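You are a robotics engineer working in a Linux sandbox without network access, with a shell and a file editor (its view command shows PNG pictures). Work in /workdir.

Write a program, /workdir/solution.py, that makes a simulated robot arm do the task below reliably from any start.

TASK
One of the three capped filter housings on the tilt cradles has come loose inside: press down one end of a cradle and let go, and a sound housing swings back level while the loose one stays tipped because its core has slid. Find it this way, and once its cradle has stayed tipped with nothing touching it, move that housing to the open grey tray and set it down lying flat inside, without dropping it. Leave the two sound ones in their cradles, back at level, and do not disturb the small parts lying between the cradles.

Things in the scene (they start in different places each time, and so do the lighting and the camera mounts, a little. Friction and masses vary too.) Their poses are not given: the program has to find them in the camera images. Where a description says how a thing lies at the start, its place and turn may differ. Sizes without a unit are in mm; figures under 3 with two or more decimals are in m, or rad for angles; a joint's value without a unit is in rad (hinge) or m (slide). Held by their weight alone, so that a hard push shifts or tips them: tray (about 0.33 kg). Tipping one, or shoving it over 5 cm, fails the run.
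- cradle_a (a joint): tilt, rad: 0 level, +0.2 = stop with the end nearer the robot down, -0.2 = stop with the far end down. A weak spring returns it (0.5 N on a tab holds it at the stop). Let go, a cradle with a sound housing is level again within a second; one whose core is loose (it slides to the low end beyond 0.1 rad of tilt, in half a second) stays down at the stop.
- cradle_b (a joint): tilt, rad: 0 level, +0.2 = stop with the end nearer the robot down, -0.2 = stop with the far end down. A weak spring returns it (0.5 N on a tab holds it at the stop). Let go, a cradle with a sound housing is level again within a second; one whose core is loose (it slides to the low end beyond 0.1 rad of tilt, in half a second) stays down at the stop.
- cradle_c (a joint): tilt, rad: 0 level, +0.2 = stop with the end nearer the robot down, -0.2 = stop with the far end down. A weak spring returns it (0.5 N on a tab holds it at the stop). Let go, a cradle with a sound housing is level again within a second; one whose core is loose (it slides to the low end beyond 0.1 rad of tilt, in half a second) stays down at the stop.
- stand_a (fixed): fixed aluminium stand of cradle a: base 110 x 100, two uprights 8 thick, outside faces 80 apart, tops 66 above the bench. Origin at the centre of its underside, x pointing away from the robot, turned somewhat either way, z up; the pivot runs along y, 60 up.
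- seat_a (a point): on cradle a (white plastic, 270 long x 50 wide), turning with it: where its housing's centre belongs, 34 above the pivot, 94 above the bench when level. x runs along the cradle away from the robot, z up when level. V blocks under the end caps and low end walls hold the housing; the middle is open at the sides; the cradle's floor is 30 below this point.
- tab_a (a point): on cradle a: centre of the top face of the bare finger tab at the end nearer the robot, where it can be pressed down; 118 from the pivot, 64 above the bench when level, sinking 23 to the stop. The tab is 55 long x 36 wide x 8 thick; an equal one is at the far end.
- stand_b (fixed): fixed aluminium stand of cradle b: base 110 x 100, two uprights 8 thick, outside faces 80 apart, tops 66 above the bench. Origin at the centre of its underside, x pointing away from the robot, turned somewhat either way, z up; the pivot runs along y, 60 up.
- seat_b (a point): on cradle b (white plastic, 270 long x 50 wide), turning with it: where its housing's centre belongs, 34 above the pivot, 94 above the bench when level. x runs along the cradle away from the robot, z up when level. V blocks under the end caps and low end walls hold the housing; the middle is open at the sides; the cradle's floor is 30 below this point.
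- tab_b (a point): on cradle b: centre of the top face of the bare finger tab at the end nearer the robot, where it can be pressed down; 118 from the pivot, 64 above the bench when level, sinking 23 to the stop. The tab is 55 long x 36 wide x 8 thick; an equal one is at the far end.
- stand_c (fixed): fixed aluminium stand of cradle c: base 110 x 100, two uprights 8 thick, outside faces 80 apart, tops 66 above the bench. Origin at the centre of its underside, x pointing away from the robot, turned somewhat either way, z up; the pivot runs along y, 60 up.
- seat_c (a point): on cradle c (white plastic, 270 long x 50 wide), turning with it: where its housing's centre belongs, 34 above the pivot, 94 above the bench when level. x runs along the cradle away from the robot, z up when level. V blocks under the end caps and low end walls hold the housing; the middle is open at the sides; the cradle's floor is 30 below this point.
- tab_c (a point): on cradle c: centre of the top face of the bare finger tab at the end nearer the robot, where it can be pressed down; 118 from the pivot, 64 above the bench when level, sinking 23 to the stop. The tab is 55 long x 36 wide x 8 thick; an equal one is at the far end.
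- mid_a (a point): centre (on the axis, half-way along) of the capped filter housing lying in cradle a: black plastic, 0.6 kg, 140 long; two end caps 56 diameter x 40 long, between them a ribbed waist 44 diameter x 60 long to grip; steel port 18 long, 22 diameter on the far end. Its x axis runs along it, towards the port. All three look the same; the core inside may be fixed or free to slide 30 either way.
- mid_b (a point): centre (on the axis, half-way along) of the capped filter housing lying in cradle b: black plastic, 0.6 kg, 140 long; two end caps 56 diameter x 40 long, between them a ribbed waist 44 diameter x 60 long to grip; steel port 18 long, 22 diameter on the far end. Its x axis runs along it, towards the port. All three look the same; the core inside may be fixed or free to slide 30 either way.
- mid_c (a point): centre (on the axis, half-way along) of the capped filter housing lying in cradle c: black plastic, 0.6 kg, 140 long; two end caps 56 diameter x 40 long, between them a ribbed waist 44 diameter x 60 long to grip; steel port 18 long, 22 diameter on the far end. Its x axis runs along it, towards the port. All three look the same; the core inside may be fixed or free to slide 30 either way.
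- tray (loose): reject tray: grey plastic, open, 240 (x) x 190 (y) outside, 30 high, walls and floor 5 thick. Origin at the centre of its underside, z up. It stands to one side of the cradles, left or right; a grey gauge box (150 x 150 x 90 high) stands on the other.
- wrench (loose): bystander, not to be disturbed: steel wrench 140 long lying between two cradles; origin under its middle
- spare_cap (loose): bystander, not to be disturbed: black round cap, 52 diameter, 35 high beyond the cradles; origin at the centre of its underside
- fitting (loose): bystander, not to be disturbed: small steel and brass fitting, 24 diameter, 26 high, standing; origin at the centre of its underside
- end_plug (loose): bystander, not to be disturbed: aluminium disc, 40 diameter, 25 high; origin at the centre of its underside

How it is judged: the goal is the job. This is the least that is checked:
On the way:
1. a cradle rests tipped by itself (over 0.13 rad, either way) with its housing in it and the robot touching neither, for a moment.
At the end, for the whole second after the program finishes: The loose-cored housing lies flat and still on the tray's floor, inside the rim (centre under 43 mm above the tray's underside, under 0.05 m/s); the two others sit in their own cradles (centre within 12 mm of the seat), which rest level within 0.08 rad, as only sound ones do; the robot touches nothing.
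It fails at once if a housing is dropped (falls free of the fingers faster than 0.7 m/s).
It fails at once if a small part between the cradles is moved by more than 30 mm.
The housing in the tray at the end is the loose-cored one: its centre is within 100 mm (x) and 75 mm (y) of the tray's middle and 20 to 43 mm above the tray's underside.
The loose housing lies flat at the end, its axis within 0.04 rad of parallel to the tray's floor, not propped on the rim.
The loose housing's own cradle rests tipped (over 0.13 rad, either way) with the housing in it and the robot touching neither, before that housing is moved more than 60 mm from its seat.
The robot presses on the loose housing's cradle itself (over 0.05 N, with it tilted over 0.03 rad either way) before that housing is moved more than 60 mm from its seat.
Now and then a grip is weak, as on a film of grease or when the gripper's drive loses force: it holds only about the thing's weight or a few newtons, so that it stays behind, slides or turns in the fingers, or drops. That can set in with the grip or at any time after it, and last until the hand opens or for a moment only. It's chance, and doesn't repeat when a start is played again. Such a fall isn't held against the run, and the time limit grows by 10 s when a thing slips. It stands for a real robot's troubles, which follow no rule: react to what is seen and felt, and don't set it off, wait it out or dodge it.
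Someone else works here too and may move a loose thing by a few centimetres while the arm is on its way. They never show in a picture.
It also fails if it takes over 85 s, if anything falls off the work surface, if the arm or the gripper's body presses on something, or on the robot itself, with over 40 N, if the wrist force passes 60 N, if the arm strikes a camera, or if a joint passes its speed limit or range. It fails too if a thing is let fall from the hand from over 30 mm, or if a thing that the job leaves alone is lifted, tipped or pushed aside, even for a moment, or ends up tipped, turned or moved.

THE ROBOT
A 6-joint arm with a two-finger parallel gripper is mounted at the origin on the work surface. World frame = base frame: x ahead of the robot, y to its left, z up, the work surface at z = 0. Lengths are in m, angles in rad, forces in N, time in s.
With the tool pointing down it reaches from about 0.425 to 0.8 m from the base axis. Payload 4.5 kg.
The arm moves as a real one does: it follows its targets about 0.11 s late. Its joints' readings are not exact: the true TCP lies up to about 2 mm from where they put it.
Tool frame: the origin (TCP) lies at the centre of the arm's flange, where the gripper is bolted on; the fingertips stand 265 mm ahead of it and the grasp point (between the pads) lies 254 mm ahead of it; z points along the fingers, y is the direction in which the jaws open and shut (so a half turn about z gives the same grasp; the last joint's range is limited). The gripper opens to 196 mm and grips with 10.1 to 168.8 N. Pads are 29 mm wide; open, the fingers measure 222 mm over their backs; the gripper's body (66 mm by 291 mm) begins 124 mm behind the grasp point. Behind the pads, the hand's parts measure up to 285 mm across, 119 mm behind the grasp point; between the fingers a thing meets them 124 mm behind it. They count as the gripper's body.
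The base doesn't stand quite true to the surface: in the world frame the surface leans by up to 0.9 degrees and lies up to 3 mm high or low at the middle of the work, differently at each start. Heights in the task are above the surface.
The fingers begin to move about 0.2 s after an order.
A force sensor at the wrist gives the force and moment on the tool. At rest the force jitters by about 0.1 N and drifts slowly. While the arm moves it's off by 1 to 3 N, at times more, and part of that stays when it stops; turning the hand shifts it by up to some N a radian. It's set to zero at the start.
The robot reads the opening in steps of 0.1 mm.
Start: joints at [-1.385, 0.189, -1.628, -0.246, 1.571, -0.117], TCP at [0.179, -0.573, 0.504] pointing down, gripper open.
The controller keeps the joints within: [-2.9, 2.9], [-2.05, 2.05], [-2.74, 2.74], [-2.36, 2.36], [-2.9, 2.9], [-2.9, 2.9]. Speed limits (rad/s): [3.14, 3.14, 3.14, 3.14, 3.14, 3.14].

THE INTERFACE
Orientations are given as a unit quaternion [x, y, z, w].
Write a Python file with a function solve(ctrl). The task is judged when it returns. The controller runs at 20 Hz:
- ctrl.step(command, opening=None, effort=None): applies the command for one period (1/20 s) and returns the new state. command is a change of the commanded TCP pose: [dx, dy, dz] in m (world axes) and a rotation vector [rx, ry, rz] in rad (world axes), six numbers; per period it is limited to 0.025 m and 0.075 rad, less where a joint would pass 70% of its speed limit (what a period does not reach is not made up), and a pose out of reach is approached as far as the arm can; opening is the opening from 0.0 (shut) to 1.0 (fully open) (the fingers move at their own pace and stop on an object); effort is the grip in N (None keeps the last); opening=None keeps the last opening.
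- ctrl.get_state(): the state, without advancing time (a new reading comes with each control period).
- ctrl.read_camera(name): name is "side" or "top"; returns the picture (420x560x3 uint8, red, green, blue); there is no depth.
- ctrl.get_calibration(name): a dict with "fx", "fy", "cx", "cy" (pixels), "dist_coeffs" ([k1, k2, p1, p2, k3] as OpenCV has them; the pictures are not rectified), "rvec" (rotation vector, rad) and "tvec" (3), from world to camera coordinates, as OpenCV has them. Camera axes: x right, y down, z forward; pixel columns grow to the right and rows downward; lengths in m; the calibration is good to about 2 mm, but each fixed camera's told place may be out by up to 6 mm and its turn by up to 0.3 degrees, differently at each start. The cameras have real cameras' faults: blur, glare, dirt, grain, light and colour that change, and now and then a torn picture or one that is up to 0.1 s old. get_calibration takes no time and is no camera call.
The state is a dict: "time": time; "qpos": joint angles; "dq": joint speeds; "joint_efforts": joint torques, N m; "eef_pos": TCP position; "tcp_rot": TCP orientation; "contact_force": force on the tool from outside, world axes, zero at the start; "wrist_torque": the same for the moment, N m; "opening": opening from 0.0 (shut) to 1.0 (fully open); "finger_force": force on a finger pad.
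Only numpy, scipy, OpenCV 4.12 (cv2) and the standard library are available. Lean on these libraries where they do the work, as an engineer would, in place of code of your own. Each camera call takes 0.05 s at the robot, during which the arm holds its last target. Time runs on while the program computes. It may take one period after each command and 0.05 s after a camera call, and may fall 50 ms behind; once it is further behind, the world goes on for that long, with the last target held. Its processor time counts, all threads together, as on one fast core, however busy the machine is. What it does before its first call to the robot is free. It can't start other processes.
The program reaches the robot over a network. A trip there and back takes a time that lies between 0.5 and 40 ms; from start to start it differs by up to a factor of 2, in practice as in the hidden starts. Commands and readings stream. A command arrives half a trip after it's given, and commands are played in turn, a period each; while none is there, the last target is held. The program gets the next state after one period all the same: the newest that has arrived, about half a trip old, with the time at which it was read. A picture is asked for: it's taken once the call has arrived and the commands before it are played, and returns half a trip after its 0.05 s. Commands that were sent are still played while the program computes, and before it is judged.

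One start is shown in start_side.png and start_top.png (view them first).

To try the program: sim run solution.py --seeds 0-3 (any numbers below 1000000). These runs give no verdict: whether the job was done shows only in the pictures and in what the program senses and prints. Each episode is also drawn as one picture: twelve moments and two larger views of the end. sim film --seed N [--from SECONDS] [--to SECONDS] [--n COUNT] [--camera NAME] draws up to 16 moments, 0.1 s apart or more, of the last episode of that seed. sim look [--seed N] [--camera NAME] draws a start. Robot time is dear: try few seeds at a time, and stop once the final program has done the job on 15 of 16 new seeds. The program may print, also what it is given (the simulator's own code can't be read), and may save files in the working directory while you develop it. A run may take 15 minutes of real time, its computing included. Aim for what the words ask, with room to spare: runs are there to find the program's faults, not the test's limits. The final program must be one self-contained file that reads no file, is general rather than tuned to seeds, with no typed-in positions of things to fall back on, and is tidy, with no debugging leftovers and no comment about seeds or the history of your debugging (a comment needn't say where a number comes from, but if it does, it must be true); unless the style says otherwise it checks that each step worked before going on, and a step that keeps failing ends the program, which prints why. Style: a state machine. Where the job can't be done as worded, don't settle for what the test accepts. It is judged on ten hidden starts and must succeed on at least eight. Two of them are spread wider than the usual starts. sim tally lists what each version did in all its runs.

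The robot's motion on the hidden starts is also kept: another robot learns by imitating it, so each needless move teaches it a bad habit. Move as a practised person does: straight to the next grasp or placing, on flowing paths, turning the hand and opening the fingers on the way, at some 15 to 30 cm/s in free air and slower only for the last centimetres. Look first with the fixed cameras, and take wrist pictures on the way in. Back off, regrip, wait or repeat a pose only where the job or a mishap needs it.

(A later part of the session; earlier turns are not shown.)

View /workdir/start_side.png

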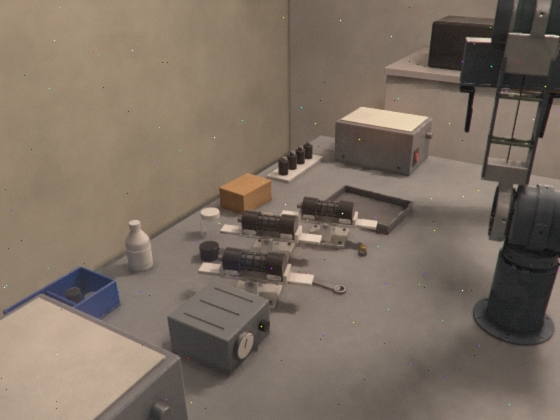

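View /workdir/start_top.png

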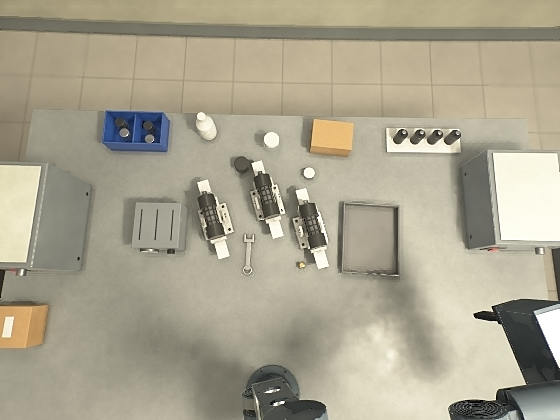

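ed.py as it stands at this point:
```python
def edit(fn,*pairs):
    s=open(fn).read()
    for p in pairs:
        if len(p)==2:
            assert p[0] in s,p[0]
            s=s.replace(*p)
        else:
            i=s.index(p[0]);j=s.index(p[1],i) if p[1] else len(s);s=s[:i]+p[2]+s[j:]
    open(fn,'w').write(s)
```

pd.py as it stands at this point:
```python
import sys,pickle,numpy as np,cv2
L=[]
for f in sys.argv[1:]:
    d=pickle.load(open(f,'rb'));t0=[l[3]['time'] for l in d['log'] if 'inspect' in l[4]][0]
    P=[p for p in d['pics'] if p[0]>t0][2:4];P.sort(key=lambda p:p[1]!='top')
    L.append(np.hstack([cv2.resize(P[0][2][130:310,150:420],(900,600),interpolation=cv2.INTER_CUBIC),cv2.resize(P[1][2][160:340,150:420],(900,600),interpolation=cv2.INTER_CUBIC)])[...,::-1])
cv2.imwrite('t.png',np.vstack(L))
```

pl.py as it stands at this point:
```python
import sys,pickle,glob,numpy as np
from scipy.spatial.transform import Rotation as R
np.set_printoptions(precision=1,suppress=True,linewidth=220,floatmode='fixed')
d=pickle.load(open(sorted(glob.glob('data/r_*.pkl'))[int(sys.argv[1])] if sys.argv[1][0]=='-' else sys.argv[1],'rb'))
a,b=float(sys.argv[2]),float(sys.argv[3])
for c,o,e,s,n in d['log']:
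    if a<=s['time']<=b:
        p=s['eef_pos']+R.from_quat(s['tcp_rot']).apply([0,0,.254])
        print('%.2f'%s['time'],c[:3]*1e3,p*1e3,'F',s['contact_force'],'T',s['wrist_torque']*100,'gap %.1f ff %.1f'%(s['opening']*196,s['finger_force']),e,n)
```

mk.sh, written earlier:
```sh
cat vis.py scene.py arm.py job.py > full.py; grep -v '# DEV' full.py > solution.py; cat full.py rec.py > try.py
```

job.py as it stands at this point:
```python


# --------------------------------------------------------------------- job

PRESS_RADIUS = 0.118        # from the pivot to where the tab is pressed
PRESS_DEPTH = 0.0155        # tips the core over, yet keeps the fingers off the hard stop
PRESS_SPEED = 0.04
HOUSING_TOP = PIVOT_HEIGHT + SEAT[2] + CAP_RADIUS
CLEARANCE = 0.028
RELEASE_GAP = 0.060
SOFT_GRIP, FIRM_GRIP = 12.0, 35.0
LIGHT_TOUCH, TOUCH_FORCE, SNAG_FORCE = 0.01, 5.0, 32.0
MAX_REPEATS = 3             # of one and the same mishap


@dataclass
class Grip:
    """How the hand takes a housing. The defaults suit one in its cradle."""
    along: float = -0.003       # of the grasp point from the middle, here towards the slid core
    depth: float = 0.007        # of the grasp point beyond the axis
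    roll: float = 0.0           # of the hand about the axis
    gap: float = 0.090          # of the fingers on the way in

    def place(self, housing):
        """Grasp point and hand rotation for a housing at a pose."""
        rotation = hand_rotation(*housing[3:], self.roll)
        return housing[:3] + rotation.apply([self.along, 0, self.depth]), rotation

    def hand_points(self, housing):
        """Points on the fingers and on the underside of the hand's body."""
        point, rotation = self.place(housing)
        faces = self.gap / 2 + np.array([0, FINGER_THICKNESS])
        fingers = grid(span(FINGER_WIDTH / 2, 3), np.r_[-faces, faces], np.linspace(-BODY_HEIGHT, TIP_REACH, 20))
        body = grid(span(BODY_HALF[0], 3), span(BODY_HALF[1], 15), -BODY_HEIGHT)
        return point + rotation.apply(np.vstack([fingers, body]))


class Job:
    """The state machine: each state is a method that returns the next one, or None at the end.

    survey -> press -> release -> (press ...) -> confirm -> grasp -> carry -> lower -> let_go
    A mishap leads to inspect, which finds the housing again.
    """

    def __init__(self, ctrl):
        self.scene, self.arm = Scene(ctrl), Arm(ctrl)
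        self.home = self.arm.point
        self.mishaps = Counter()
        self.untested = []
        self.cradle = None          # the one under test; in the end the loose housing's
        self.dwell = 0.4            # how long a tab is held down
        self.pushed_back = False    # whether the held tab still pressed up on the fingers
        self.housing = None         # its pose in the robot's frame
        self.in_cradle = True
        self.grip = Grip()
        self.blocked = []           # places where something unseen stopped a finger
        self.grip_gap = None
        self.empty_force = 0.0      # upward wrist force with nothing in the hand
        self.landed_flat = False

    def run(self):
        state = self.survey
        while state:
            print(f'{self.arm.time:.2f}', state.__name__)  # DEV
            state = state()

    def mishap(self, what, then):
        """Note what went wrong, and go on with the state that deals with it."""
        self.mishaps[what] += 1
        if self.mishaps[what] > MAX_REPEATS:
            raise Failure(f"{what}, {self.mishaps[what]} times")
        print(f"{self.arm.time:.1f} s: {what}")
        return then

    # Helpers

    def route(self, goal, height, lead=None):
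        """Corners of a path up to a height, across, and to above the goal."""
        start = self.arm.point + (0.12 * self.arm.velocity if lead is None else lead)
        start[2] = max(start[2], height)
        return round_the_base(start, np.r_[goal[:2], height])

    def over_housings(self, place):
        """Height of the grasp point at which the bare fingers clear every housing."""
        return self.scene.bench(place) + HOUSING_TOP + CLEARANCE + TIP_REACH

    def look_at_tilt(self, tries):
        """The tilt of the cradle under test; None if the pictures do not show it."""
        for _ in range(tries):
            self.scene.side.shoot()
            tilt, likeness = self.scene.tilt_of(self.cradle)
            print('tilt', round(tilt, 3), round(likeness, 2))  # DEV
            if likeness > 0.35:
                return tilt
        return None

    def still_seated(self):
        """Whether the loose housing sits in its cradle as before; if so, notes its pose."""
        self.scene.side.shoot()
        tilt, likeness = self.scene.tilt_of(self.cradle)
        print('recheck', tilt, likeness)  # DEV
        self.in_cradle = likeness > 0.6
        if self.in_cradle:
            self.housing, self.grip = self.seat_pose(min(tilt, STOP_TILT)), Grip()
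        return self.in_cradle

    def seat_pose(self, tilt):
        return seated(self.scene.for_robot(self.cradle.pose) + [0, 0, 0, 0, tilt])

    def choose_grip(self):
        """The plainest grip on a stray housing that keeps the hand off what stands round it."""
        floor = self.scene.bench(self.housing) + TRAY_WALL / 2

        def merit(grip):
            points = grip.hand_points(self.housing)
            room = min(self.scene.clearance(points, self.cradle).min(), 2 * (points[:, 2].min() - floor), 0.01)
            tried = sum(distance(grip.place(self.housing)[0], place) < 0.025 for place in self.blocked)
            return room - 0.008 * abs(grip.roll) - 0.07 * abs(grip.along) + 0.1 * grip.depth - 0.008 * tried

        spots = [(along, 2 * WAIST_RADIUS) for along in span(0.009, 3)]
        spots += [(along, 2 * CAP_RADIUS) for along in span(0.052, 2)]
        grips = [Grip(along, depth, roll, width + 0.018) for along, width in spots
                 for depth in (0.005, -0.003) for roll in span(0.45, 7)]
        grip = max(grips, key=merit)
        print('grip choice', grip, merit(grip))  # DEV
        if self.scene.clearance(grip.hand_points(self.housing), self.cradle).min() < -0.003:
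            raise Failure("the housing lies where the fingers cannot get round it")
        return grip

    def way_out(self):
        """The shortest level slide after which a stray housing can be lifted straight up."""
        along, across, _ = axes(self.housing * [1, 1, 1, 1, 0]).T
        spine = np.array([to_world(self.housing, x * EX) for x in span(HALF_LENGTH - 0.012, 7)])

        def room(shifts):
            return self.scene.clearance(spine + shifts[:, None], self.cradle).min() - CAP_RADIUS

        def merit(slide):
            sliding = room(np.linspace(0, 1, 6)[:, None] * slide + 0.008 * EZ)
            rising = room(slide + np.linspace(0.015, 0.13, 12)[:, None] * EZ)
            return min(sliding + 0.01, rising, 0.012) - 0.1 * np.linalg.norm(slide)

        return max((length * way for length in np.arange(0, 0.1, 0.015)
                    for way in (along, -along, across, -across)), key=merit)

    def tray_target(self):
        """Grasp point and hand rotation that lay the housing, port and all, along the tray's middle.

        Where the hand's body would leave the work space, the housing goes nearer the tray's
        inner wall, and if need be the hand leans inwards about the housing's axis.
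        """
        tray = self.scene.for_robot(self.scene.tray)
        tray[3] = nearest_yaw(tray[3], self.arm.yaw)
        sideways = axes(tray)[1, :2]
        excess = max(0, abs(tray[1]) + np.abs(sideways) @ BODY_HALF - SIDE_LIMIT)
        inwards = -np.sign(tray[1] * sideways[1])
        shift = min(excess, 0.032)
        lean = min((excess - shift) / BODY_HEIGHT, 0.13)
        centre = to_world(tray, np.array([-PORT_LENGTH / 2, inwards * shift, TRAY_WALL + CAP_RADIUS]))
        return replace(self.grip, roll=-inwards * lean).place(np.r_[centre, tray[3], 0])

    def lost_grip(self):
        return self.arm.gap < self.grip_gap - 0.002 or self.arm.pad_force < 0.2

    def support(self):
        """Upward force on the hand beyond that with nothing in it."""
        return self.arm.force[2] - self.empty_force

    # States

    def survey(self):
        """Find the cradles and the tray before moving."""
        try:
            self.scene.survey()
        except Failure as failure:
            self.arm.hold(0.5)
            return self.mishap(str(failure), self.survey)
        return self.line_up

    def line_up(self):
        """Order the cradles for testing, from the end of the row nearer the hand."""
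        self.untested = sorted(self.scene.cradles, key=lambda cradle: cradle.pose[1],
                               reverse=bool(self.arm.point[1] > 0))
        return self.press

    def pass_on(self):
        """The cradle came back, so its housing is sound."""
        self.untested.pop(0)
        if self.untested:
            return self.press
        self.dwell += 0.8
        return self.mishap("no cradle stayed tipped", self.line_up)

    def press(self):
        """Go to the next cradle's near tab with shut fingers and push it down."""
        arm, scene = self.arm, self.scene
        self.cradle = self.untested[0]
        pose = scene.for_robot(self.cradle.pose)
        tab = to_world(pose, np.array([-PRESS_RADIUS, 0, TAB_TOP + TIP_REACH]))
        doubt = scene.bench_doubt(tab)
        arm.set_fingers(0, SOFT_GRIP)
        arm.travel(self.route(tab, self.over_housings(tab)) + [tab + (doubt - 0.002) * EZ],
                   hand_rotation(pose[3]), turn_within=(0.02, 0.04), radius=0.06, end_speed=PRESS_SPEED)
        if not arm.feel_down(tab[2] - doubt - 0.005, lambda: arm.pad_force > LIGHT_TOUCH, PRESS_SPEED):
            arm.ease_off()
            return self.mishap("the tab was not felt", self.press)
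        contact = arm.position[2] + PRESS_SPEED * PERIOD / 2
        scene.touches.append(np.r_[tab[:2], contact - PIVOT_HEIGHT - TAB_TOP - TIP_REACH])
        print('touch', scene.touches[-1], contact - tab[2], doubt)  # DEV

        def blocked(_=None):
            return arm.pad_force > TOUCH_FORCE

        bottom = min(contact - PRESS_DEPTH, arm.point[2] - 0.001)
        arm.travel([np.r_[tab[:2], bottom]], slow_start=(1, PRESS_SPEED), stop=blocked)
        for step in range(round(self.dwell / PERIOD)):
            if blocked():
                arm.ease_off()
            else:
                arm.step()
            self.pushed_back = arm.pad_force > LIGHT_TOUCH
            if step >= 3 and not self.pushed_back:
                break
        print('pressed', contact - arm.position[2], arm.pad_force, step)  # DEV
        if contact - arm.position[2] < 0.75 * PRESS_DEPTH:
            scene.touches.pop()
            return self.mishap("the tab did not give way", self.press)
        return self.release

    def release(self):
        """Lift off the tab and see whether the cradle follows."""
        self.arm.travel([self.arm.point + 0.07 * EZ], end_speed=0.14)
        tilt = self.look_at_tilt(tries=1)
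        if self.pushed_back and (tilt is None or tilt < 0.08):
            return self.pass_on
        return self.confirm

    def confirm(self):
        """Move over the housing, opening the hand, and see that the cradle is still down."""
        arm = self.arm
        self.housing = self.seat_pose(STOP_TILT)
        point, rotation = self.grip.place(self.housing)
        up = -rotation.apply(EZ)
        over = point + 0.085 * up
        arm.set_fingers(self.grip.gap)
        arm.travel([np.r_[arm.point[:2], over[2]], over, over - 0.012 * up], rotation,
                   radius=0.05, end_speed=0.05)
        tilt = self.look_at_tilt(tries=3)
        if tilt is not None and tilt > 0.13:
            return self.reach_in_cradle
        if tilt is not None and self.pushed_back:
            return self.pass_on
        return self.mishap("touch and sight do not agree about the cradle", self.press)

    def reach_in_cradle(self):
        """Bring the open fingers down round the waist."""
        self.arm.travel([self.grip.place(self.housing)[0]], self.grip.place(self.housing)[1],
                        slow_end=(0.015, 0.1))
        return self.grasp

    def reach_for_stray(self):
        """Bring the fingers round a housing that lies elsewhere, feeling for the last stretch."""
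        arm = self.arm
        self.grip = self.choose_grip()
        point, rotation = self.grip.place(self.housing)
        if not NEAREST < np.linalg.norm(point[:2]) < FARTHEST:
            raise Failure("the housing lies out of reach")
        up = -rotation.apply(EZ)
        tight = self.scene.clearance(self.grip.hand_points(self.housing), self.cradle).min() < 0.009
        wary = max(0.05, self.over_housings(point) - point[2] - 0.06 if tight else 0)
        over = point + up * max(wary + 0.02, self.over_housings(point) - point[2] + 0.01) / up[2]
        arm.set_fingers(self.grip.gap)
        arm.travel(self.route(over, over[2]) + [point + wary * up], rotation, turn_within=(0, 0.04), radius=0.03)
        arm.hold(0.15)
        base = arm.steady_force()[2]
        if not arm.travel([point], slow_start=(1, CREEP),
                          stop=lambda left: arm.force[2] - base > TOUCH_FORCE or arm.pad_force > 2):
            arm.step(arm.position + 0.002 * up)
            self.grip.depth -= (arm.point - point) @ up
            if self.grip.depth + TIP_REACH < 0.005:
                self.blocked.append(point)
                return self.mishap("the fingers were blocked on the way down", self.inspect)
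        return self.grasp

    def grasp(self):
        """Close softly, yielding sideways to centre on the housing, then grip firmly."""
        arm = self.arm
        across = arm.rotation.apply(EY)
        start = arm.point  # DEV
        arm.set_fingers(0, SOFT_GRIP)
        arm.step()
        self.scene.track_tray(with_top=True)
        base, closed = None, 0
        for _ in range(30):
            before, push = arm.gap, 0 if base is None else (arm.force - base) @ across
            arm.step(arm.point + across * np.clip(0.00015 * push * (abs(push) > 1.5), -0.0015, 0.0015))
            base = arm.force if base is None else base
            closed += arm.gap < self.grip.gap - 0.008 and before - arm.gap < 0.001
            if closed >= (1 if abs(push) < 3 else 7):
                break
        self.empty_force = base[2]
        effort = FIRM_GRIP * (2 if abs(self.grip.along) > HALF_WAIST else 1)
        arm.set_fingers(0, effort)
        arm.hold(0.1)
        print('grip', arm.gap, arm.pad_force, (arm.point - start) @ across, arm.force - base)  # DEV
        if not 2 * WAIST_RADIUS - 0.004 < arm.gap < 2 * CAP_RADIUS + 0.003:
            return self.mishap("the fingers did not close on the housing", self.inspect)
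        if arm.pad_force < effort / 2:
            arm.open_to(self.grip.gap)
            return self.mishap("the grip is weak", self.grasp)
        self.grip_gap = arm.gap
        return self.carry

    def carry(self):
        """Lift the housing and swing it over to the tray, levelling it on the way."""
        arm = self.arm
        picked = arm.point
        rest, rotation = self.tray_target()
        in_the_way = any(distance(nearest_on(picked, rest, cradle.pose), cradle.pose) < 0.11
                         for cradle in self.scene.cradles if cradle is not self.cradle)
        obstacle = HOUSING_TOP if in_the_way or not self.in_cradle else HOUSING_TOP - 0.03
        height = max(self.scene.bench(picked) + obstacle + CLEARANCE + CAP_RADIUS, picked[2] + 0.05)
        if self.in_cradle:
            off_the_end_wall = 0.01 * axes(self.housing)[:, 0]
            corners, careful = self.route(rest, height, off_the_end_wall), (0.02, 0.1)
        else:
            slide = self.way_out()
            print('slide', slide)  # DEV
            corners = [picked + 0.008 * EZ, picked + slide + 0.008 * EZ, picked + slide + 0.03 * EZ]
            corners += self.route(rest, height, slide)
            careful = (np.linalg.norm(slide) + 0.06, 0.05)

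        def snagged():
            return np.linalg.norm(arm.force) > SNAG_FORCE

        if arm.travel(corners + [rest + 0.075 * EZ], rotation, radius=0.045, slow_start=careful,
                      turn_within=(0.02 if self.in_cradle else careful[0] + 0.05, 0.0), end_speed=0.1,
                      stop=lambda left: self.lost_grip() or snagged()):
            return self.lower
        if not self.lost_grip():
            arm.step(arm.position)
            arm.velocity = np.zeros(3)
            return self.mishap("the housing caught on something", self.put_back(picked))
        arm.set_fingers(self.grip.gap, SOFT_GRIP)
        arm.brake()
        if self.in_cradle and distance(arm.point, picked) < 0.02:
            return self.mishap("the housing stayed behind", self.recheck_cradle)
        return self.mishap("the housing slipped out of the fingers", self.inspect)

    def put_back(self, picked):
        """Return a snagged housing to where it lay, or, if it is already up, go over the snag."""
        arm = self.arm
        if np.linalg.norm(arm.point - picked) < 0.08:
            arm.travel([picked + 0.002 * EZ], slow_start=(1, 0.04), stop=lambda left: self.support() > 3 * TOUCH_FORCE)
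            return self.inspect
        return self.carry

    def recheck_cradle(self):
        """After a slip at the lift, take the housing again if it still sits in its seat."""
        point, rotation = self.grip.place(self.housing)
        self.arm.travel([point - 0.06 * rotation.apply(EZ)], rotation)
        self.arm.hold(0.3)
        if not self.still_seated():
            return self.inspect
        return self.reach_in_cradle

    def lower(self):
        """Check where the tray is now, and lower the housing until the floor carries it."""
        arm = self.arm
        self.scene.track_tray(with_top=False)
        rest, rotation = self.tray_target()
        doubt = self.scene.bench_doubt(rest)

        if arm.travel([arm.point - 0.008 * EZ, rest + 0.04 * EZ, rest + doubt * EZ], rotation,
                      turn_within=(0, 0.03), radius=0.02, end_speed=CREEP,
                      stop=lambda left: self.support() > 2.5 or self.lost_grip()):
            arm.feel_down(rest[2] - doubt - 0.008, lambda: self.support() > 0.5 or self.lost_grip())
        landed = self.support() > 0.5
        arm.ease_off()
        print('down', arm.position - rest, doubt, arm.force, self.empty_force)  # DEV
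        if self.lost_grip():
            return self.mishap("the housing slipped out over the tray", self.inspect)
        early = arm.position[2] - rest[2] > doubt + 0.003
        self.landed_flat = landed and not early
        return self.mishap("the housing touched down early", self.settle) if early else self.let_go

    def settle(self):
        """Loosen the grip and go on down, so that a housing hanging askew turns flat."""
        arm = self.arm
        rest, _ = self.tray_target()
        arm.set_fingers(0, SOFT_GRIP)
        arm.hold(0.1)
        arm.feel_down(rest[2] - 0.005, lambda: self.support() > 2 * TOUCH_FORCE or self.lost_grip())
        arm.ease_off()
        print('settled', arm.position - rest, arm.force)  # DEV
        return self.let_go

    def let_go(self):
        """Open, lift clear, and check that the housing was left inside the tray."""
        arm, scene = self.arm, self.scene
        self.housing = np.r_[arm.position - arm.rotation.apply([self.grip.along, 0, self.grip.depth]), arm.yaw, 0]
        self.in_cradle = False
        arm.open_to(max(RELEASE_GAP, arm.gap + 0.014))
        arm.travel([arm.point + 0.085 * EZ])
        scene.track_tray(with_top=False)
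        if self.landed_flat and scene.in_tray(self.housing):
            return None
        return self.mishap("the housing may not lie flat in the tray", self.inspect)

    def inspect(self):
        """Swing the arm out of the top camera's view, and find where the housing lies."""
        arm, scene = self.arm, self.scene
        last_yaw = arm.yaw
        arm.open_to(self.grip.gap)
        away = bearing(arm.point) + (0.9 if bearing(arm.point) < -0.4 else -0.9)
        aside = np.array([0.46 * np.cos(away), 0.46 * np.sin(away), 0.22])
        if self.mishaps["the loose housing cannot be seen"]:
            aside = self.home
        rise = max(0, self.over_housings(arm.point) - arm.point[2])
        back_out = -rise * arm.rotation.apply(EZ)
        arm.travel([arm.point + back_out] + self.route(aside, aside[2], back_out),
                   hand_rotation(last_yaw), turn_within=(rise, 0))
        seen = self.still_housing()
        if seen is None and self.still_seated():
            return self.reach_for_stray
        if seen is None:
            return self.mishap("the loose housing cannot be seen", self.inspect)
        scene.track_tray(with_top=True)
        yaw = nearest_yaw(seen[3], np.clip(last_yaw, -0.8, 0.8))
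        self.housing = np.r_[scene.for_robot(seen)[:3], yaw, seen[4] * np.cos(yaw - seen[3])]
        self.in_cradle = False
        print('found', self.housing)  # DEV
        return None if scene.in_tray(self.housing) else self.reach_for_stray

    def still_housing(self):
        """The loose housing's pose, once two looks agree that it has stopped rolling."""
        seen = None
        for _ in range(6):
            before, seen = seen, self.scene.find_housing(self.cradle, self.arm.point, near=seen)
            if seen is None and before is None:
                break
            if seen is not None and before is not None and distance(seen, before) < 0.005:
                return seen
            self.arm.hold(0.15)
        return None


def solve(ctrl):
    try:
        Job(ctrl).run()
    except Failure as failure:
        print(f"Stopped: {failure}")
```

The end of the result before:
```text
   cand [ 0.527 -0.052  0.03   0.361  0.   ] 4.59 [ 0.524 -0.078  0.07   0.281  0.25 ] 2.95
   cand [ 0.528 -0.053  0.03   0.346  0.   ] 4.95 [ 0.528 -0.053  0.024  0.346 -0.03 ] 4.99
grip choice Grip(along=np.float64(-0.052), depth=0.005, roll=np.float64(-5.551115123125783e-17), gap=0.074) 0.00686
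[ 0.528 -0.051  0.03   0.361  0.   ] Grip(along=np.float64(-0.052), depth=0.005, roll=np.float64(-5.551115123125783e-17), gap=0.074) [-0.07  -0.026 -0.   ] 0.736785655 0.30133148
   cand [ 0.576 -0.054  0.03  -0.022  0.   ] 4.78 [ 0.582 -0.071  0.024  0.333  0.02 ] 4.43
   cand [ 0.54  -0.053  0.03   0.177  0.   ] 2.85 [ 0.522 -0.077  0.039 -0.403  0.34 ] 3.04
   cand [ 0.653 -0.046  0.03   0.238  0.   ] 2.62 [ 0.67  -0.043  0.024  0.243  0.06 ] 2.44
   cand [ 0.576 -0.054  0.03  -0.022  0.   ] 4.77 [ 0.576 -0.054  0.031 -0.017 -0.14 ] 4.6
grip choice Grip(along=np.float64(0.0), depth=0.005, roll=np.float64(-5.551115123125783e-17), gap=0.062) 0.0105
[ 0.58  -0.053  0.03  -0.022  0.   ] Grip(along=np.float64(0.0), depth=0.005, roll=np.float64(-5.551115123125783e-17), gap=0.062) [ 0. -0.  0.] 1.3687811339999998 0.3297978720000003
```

```bash
cd /workdir; python3 - <<'E'
from ed import edit
edit('job.py',("        self.grip = self.choose_grip()\n","        self.grip, self.slide = self.choose_grip(), self.way_out()\n"),
("            slide = self.way_out()\n","            slide, self.slide = self.slide, np.zeros(3)\n"),
("        self.blocked = [] ","        self.slide = np.zeros(3)    # that frees a stray housing before it is lifted\n        self.picked = None          # where the hand was when the lift began\n        self.blocked = [] "),
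("        picked = arm.point\n","        picked = self.picked = arm.point\n"),("self.put_back(picked))","self.unsnag)"),
("    def put_back","    def recheck_cradle",'''    def unsnag(self):
        """Put a caught housing back where it lay or, if it is well on its way, go higher."""
        if np.linalg.norm(self.arm.point - self.picked) > 0.08:
            return self.carry
        self.arm.travel([self.picked + 0.002 * EZ], slow_start=(1, 0.04),
                        stop=lambda left: self.support() > 3 * TOUCH_FORCE)
        return self.inspect

'''))
E
sh mk.sh; mkf(){ (cat try.py fault.py; echo "DROP_STEP=$1") > tryf.py; }; mkf 22; sim run tryf.py --seeds 5-7 | grep -v -e cand -e '^    t' -e pressed
```

```text
seed 5: ran (25.64 s, 0.32 s of it while the program computed)
  peaks (forces smoothed over 0.04 s; joint_speed as a share of its limit): {'wrist_N': 18.18, 'joint_speed': 0.32}
  printed:
    0.00 survey
    0.00 line_up
    0.00 press
    3.55 release
    4.05 confirm
    4.80 reach_in_cradle
    5.51 grasp
    grip 0.043431206106870235 34.999971985816956 0.0016387382113032922 [-8.649   7.2504 12.729 ]
    6.17 carry
    7.7 s: the housing slipped out of the fingers
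    7.67 inspect
    found [ 0.5283 -0.0531  0.0263  0.3759  0.    ]
    10.36 reach_for_stray
    grip choice Grip(along=np.float64(-0.009), depth=0.005, roll=np.float64(-0.15000000000000002), gap=0.062) 0.007212985026075673
    16.62 grasp
    grip 0.04355389312977099 34.714315064193215 0.0 [-0.0383 -0.0184 -0.2258]
    17.13 carry
    slide [-0.0698 -0.0275 -0.    ]
    22.33 lower
    down [0.002  0.0011 0.0086] 0.013215942520130948 [-4.688  -2.144  12.2405] 0.2779546511191003
    23.29 let_go
    /workdir/data/r_1799219647877456057.pkl
seed 6: ran (59.37 s, 1.08 s of it while the program computed)
  peaks (forces smoothed over 0.04 s; joint_speed as a share of its limit): {'wrist_N': 39.16, 'joint_speed': 0.38}
  printed:
    0.00 survey
    0.00 line_up
    0.00 press
    3.49 release
    3.99 confirm
    4.74 reach_in_cradle
    5.45 grasp
    grip 0.043431206106870235 34.859738945961 -0.005022134878806964 [ 6.6714 -5.2656 -3.2347]
    6.25 carry
    7.8 s: the housing slipped out of the fingers
    7.75 inspect
    found [ 0.5551  0.0528  0.0309 -0.5759  0.    ]
    10.43 reach_for_stray
    grip choice Grip(along=np.float64(-0.052), depth=-0.003, roll=np.float64(-0.30000000000000004), gap=0.074) 0.0016090002491333261
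    16.89 grasp
    grip 0.055209160305343515 71.10866041795816 -0.0020648915492804992 [-8.3022  2.9907 15.6314]
    17.50 carry
    slide [-0.0163 -0.0252 -0.    ]
    18.0 s: the housing caught on something
    18.00 unsnag
    18.35 inspect
    found [ 0.5534  0.0476  0.0309 -0.559   0.    ]
    21.80 reach_for_stray
    grip choice Grip(along=np.float64(-0.009), depth=0.005, roll=np.float64(-5.551115123125783e-17), gap=0.062) -0.001261578947368411
    25.8 s: the fingers were blocked on the way down
    25.81 inspect
    found [ 0.553   0.0476  0.0309 -0.5627  0.    ]
    28.70 reach_for_stray
    grip choice Grip(along=np.float64(-0.052), depth=-0.003, roll=np.float64(-0.30000000000000004), gap=0.074) -0.002459079413660874
    34.97 grasp
    grip 0.055209160305343515 72.74574407434557 -0.006997817271749417 [-14.146    5.3735  25.2107]
    35.62 carry
    slide [-0.016  -0.0254 -0.    ]
    36.1 s: the housing caught on something
    36.08 unsnag
    36.33 inspect
    found [ 0.5544  0.0506  0.0309 -0.5459  0.    ]
    39.92 reach_for_stray
    grip choice Grip(along=np.float64(-0.052), depth=-0.003, roll=np.float64(-0.30000000000000004), gap=0.074) -0.00028493123534861005
    46.03 grasp
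    grip 0.055209160305343515 72.67696656868793 -0.0031508235976086775 [-11.9315   5.0254  20.6934]
    46.64 carry
    slide [-0.0156 -0.0256 -0.    ]
    47.1 s: the housing caught on something
    47.09 unsnag
    47.34 inspect
    found [ 0.5524  0.0489  0.0309 -0.5609  0.    ]
    50.77 reach_for_stray
    grip choice Grip(along=np.float64(-0.052), depth=-0.003, roll=np.float64(-0.30000000000000004), gap=0.074) -0.0014146689706555967
    56.94 grasp
    grip 0.055209160305343515 72.50157583504915 -0.0047270184559544525 [-14.1552   6.2485  25.936 ]
    57.54 carry
    slide [-0.016  -0.0254 -0.    ]
    Stopped: the housing caught on something, 4 times
    /workdir/data/r_1799219750516889564.pkl
seed 7: ran (31.91 s, 0.72 s of it while the program computed)
  peaks (forces smoothed over 0.04 s; joint_speed as a share of its limit): {'wrist_N': 12.2, 'joint_speed': 0.29}
  printed:
    0.00 survey
    0.00 line_up
    0.00 press
    4.00 release
    4.50 confirm
    5.26 reach_in_cradle
    5.96 grasp
    grip 0.043308519083969474 34.94934797286987 -0.001726519489636896 [ 5.8479 -1.1768 -0.0892]
    6.67 carry
    8.2 s: the housing slipped out of the fingers
    8.17 inspect
    found [ 0.5801 -0.0544  0.0285 -0.0073  0.    ]
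    11.07 reach_for_stray
    grip choice Grip(along=np.float64(0.0), depth=0.005, roll=np.float64(-5.551115123125783e-17), gap=0.062) 0.0105
    15.2 s: the fingers were blocked on the way down
    15.23 inspect
    found [ 0.5798 -0.0544  0.0285 -0.0073  0.    ]
    18.38 reach_for_stray
    grip choice Grip(along=np.float64(0.052), depth=0.005, roll=np.float64(-5.551115123125783e-17), gap=0.074) 0.00686
    23.94 grasp
    grip 0.055331847328244275 69.36551204882562 -0.00038402930344766834 [0.1272 0.0718 0.677 ]
    24.45 carry
    slide [ 0. -0.  0.]
    28.60 lower
    down [0.0017 0.0015 0.0085] 0.012886152258989142 [-2.6867 -1.5511 11.7154] -0.27299227278376836
    29.55 let_go
    /workdir/data/r_1799219670414994790.pkl
seed 5 drawn, picture: /workdir/pics/film_35_5.png
seed 6 drawn, picture: /workdir/pics/film_35_6.png
seed 7 drawn, picture: /workdir/pics/film_35_7.png
3 run
```

```bash
cd /workdir; python3 pd.py data/r_1799219750516889564.pkl; python3 - <<'E'
import cv2,numpy as np
a=cv2.imread('t.png');L=[cv2.resize(cv2.imread(f'pics/film_35_{s}.png')[675:],(1800,675)) for s in (5,7)]
cv2.imwrite('t.png',np.vstack([a]+L))
E
python3 pl.py data/r_1799219750516889564.pkl 17.2 18.1 | cut -c1-170
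```

View /workdir/t.png

```text
17.20 [ 0.0  0.0 -0.0] [512.4  81.8  34.6] F [ 0.4  1.1 -0.4] T [124.6 -74.3   2.9] gap 58.6 ff 1.3 12.0 run/grasp
17.25 [ 0.1  0.2 -0.1] [512.6  82.4  34.6] F [ 2.2  6.2 -1.5] T [ 212.8 -117.4    1.5] gap 55.8 ff 11.3 12.0 run/grasp
17.30 [ 0.5  0.8 -0.3] [512.6  82.4  34.6] F [1.1 6.1 2.0] T [199.6 -80.2  -7.8] gap 55.8 ff 11.4 12.0 run/grasp
17.35 [ 0.4  0.6 -0.2] [512.8  82.6  34.5] F [-3.4  4.1  7.1] T [103.6  65.3 -31.2] gap 55.8 ff 12.1 12.0 run/grasp
17.40 [0.0 0.0 0.0] [513.2  82.7  34.4] F [-7.0  3.3 12.3] T [ 44.6 184.9 -50.8] gap 55.8 ff 12.9 12.0 run/grasp
17.45 [0.0 0.0 0.0] [513.5  82.9  34.5] F [-8.9  2.9 15.3] T [ 21.2 251.8 -59.9] gap 55.2 ff 71.1 70.0 run/grasp/hold
17.50 [0.0 0.0 0.0] [513.5  82.9  34.5] F [-8.9  2.9 15.5] T [ 13.4 262.4 -61.0] gap 55.2 ff 71.1 70.0 run/grasp/hold
17.55 [-0.0 -0.1  1.2] [513.5  82.9  34.5] F [-8.2  2.6 14.5] T [ 18.8 232.9 -54.0] gap 55.2 ff 71.1 70.0 run/carry/travel
17.60 [-0.2 -0.3  1.6] [513.5  82.9  34.5] F [-0.9  2.2  4.3] T [ 94.6 -12.3   1.4] gap 55.2 ff 71.1 70.0 run/carry/travel
17.65 [-0.7 -1.2  2.0] [512.7  82.9  34.7] F [ 1.0  2.8 -6.5] T [ 177.0 -107.9    4.5] gap 55.2 ff 69.4 70.0 run/carry/travel
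17.70 [-1.1 -1.7  1.4] [511.9  82.7  35.6] F [ 1.7  4.1 -8.2] T [215.0 -97.8  -0.1] gap 55.2 ff 69.3 70.0 run/carry/travel
17.75 [-1.3 -2.0  0.8] [511.5  82.3  37.3] F [ 4.6  7.9 -6.6] T [ 313.5 -163.2    7.1] gap 55.2 ff 68.8 70.0 run/carry/travel
17.80 [-1.3 -2.0  0.5] [511.3  82.0  39.1] F [ 8.6 13.5 -5.8] T [ 443.6 -252.0   20.0] gap 55.2 ff 68.2 70.0 run/carry/travel
17.85 [-1.3 -2.1  0.3] [510.7  81.7  40.4] F [11.6 19.8 -6.8] T [ 589.5 -336.8   24.7] gap 55.2 ff 67.3 70.0 run/carry/travel
17.90 [-1.4 -2.1  0.1] [510.0  81.4  41.3] F [15.8 25.6 -6.9] T [ 742.9 -431.8   32.8] gap 55.2 ff 66.4 70.0 run/carry/travel
17.95 [-1.4 -2.1  0.0] [509.5  81.1  42.0] F [19.6 32.8 -8.2] T [ 902.8 -532.4   41.9] gap 55.3 ff 65.5 70.0 run/carry/travel
18.00 [ 5.2 11.1  0.9] [509.0  81.0  42.6] F [18.6 32.0 -7.9] T [ 918.4 -535.6   43.2] gap 55.3 ff 65.2 70.0 run/carry
18.05 [ 0.4  0.3 -0.7] [509.3  81.7  42.9] F [ 6.9 16.2 -5.1] T [ 487.2 -216.2   10.8] gap 55.2 ff 68.6 70.0 run/unsnag/travel
18.10 [ 0.4  0.3 -0.7] [509.2  81.9  42.4] F [ 2.7  8.4 -6.4] T [ 321.7 -118.4   -1.5] gap 55.2 ff 69.4 70.0 run/unsnag/travel
```

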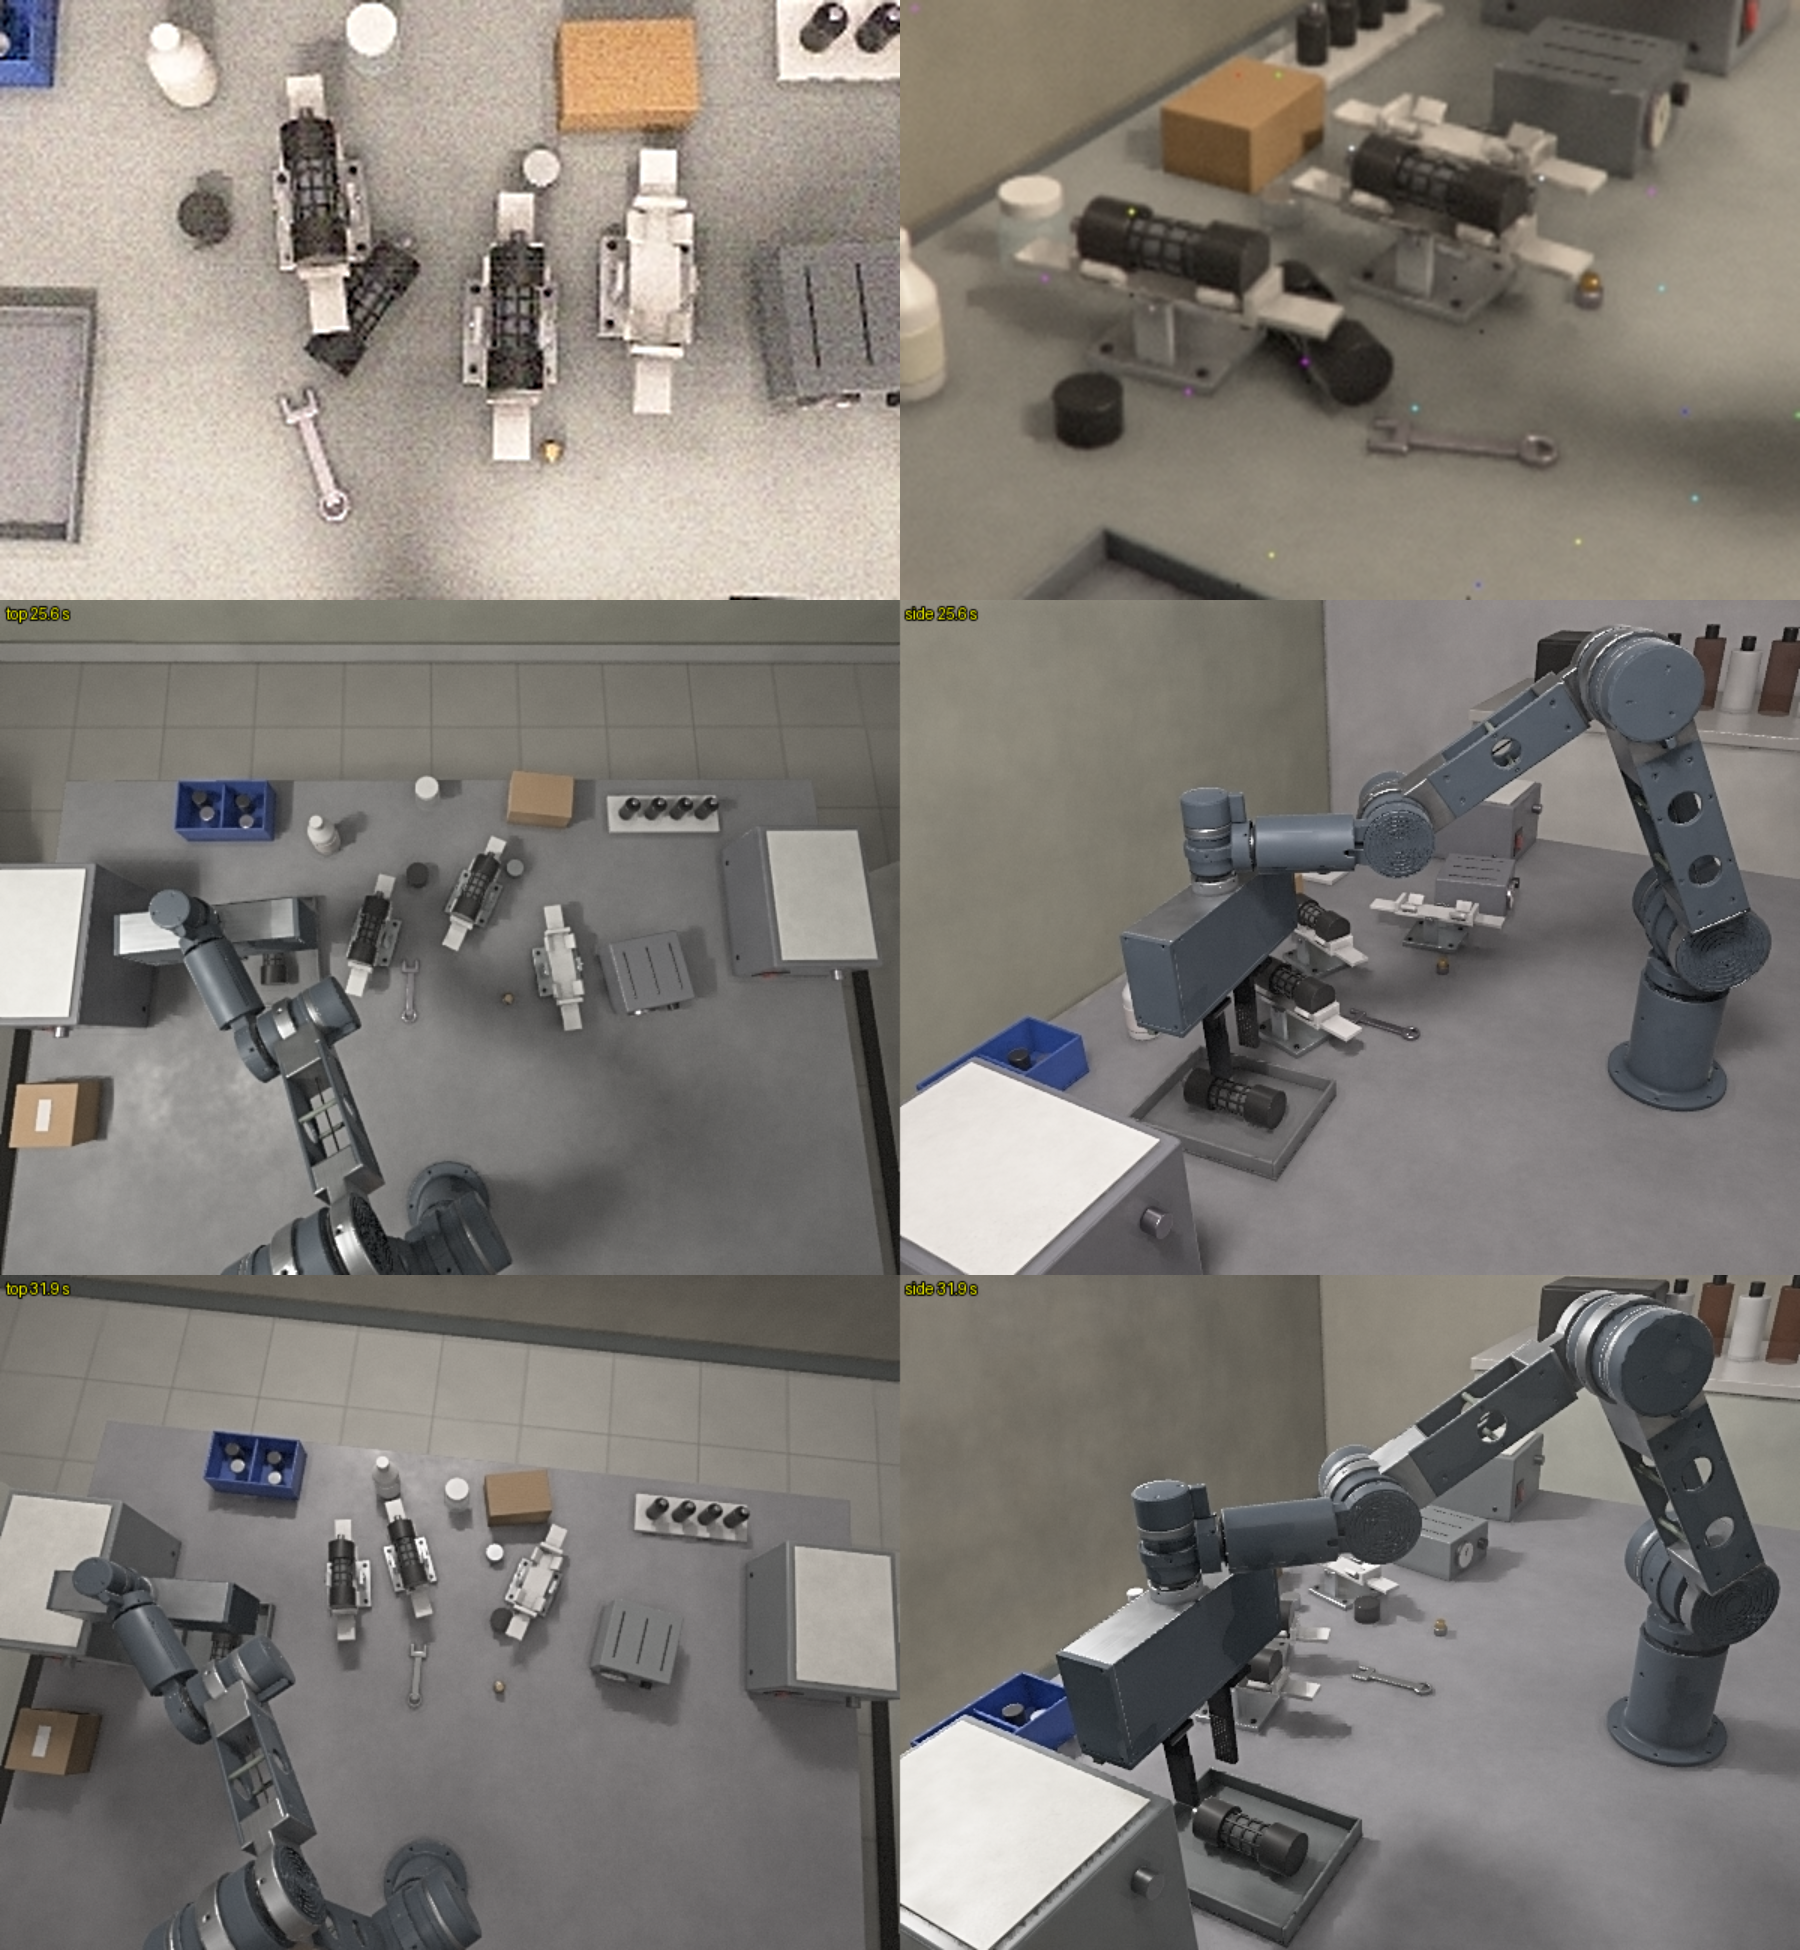

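```bash
cd /workdir; python3 - <<'E'
from ed import edit
edit('job.py',("        self.grip, self.slide = self.choose_grip(), self.way_out()\n","        self.grip = self.choose_grip()\n        self.slide = self.way_out()\n"),
("    def way_out","    def tray_target",'''    def way_out(self):
        """The shortest level slide after which a stray housing can be lifted straight up."""
        spine = np.array([to_world(self.housing, x * EX) for x in span(HALF_LENGTH - 0.012, 7)])
        hand = self.grip.hand_points(self.housing)[::3]

        def room(shifts):
            return min(self.scene.clearance(spine + shifts[:, None], self.cradle).min() - CAP_RADIUS,
                       self.scene.clearance(hand + shifts[:, None], self.cradle).min())

        def merit(slide):
            sliding = room(np.linspace(0, 1, 7)[:, None] * slide + 0.008 * EZ)
            rising = room(slide + np.linspace(0.015, 0.13, 8)[:, None] * EZ)
            return min(sliding + 0.008, 0.012) + min(rising, 0.012) - 0.1 * np.linalg.norm(slide)

        if merit(np.zeros(3)) > 0.022:
            return np.zeros(3)
        headings = self.housing[3] + np.arange(8) * np.pi / 4
        slides = [length * np.array([np.cos(heading), np.sin(heading), 0])
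                  for length in (0.015, 0.035, 0.06, 0.09) for heading in headings]
        return max([np.zeros(3), *slides], key=merit)

'''))
E
sh mk.sh; (cat try.py fault.py; echo "DROP_STEP=22") > tryf.py;  sim run tryf.py --seeds 6 | grep -v -e cand -e '^    t' -e pressed
(cat try.py; echo "SIDE_LIMIT=0.58") > tryg.py; sim run tryg.py --seeds 12 | grep -v -e cand -e '^    t' -e pressed
(cat try.py; cat <<'E'
_tt=Job.tray_target
def tt(self):
    p,r=_tt(self)
    return (p,r*Rotation.from_rotvec([0,0.4,0])) if self.in_cradle else (p,r)
Job.tray_target=tt
E
) > tryh.py; sim run tryh.py --seeds 9 | grep -v -e '^    t' -e pressed
```

```text
seed 6: ran (14.71 s, 0.65 s of it while the program computed)
  peaks (forces smoothed over 0.04 s; joint_speed as a share of its limit): {'wrist_N': 18.01, 'joint_speed': 0.26}
  printed:
    0.00 survey
    0.00 line_up
    0.00 press
    3.47 release
    3.97 confirm
    4.72 reach_in_cradle
    5.42 grasp
    grip 0.043431206106870235 34.99757766723633 -0.005049377773216589 [ 2.0519 -3.8354 -0.9681]
    6.22 carry
    6.8 s: the housing stayed behind
    6.78 recheck_cradle
    recheck 0.21 0.8384208679199219
    7.42 reach_in_cradle
    8.13 grasp
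    grip 0.043431206106870235 34.840078353881836 -0.004960240650776432 [ 5.5021 -5.4301 -3.5345]
    8.93 carry
    10.0 s: the housing slipped out of the fingers
    10.03 inspect
    found [ 0.5612 -0.1655  0.0674  0.     -0.04  ]
    13.19 reach_for_stray
    grip choice Grip(along=np.float64(0.0), depth=0.005, roll=np.float64(-5.551115123125783e-17), gap=0.062) -0.006810396983013023
    Stopped: the housing lies where the fingers cannot get round it
    /workdir/data/r_1799219843788492027.pkl
seed 6 drawn, picture: /workdir/pics/film_36_6.png
1 run
seed 12: ran (11.54 s, 0.19 s of it while the program computed)
  peaks (forces smoothed over 0.04 s; joint_speed as a share of its limit): {'wrist_N': 10.78, 'joint_speed': 0.3}
  printed:
    0.00 survey
    0.00 line_up
    0.00 press
    3.62 release
    4.12 confirm
    4.89 reach_in_cradle
    5.60 grasp
    grip 0.043431206106870235 34.9801629781723 0.003342316970993294 [-3.7031  3.5921  8.2369]
    6.37 carry
    8.07 lower
    down [ 0.0009 -0.0011 -0.    ] 0.007527585787634187 [-2.722   3.4408 11.9211] -0.1701590022568253
    9.18 let_go
    /workdir/data/r_1799219871770023222.pkl
seed 12 drawn, picture: /workdir/pics/film_37_12.png
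1 run
seed 9: ran (16.14 s, 0.42 s of it while the program computed)
  peaks (forces smoothed over 0.04 s; joint_speed as a share of its limit): {'wrist_N': 19.46, 'joint_speed': 0.28}; upsets: ['tray was moved 22 mm at 7.4 s']
  printed:
    0.00 survey
    0.00 line_up
    0.00 press
    3.63 release
    4.13 confirm
    4.89 reach_in_cradle
    5.60 grasp
    grip 0.043431206106870235 34.999412298202515 0.0038410580409559765 [-11.1284   3.0901  15.8219]
    6.52 carry
    7.97 lower
    down [ 0.0028 -0.0004  0.0237] 0.0069302264756907275 [ 5.65   -1.0635  3.0828] -0.40955071830540124
    8.5 s: the housing touched down early
    8.47 settle
    settled [ 0.0009 -0.0004  0.0044] [-4.143   3.2826 12.5492]
    9.88 let_go
    10.9 s: the housing may not lie flat in the tray
    10.88 inspect
       cand [ 0.5686 -0.3823  0.0305 -0.1132  0.    ] 6.0 [ 0.5686 -0.3824  0.026  -0.1382 -0.06  ] 6.16
       cand [ 0.5706 -0.3823  0.0305 -0.1282  0.    ] 5.88 [ 0.5707 -0.3819  0.027  -0.1482 -0.06  ] 6.02
    found [ 0.5672 -0.3787  0.033  -0.1282  0.    ]
    /workdir/data/r_1799219911619677879.pkl
seed 9 drawn, picture: /workdir/pics/film_38_9.png
1 run
```

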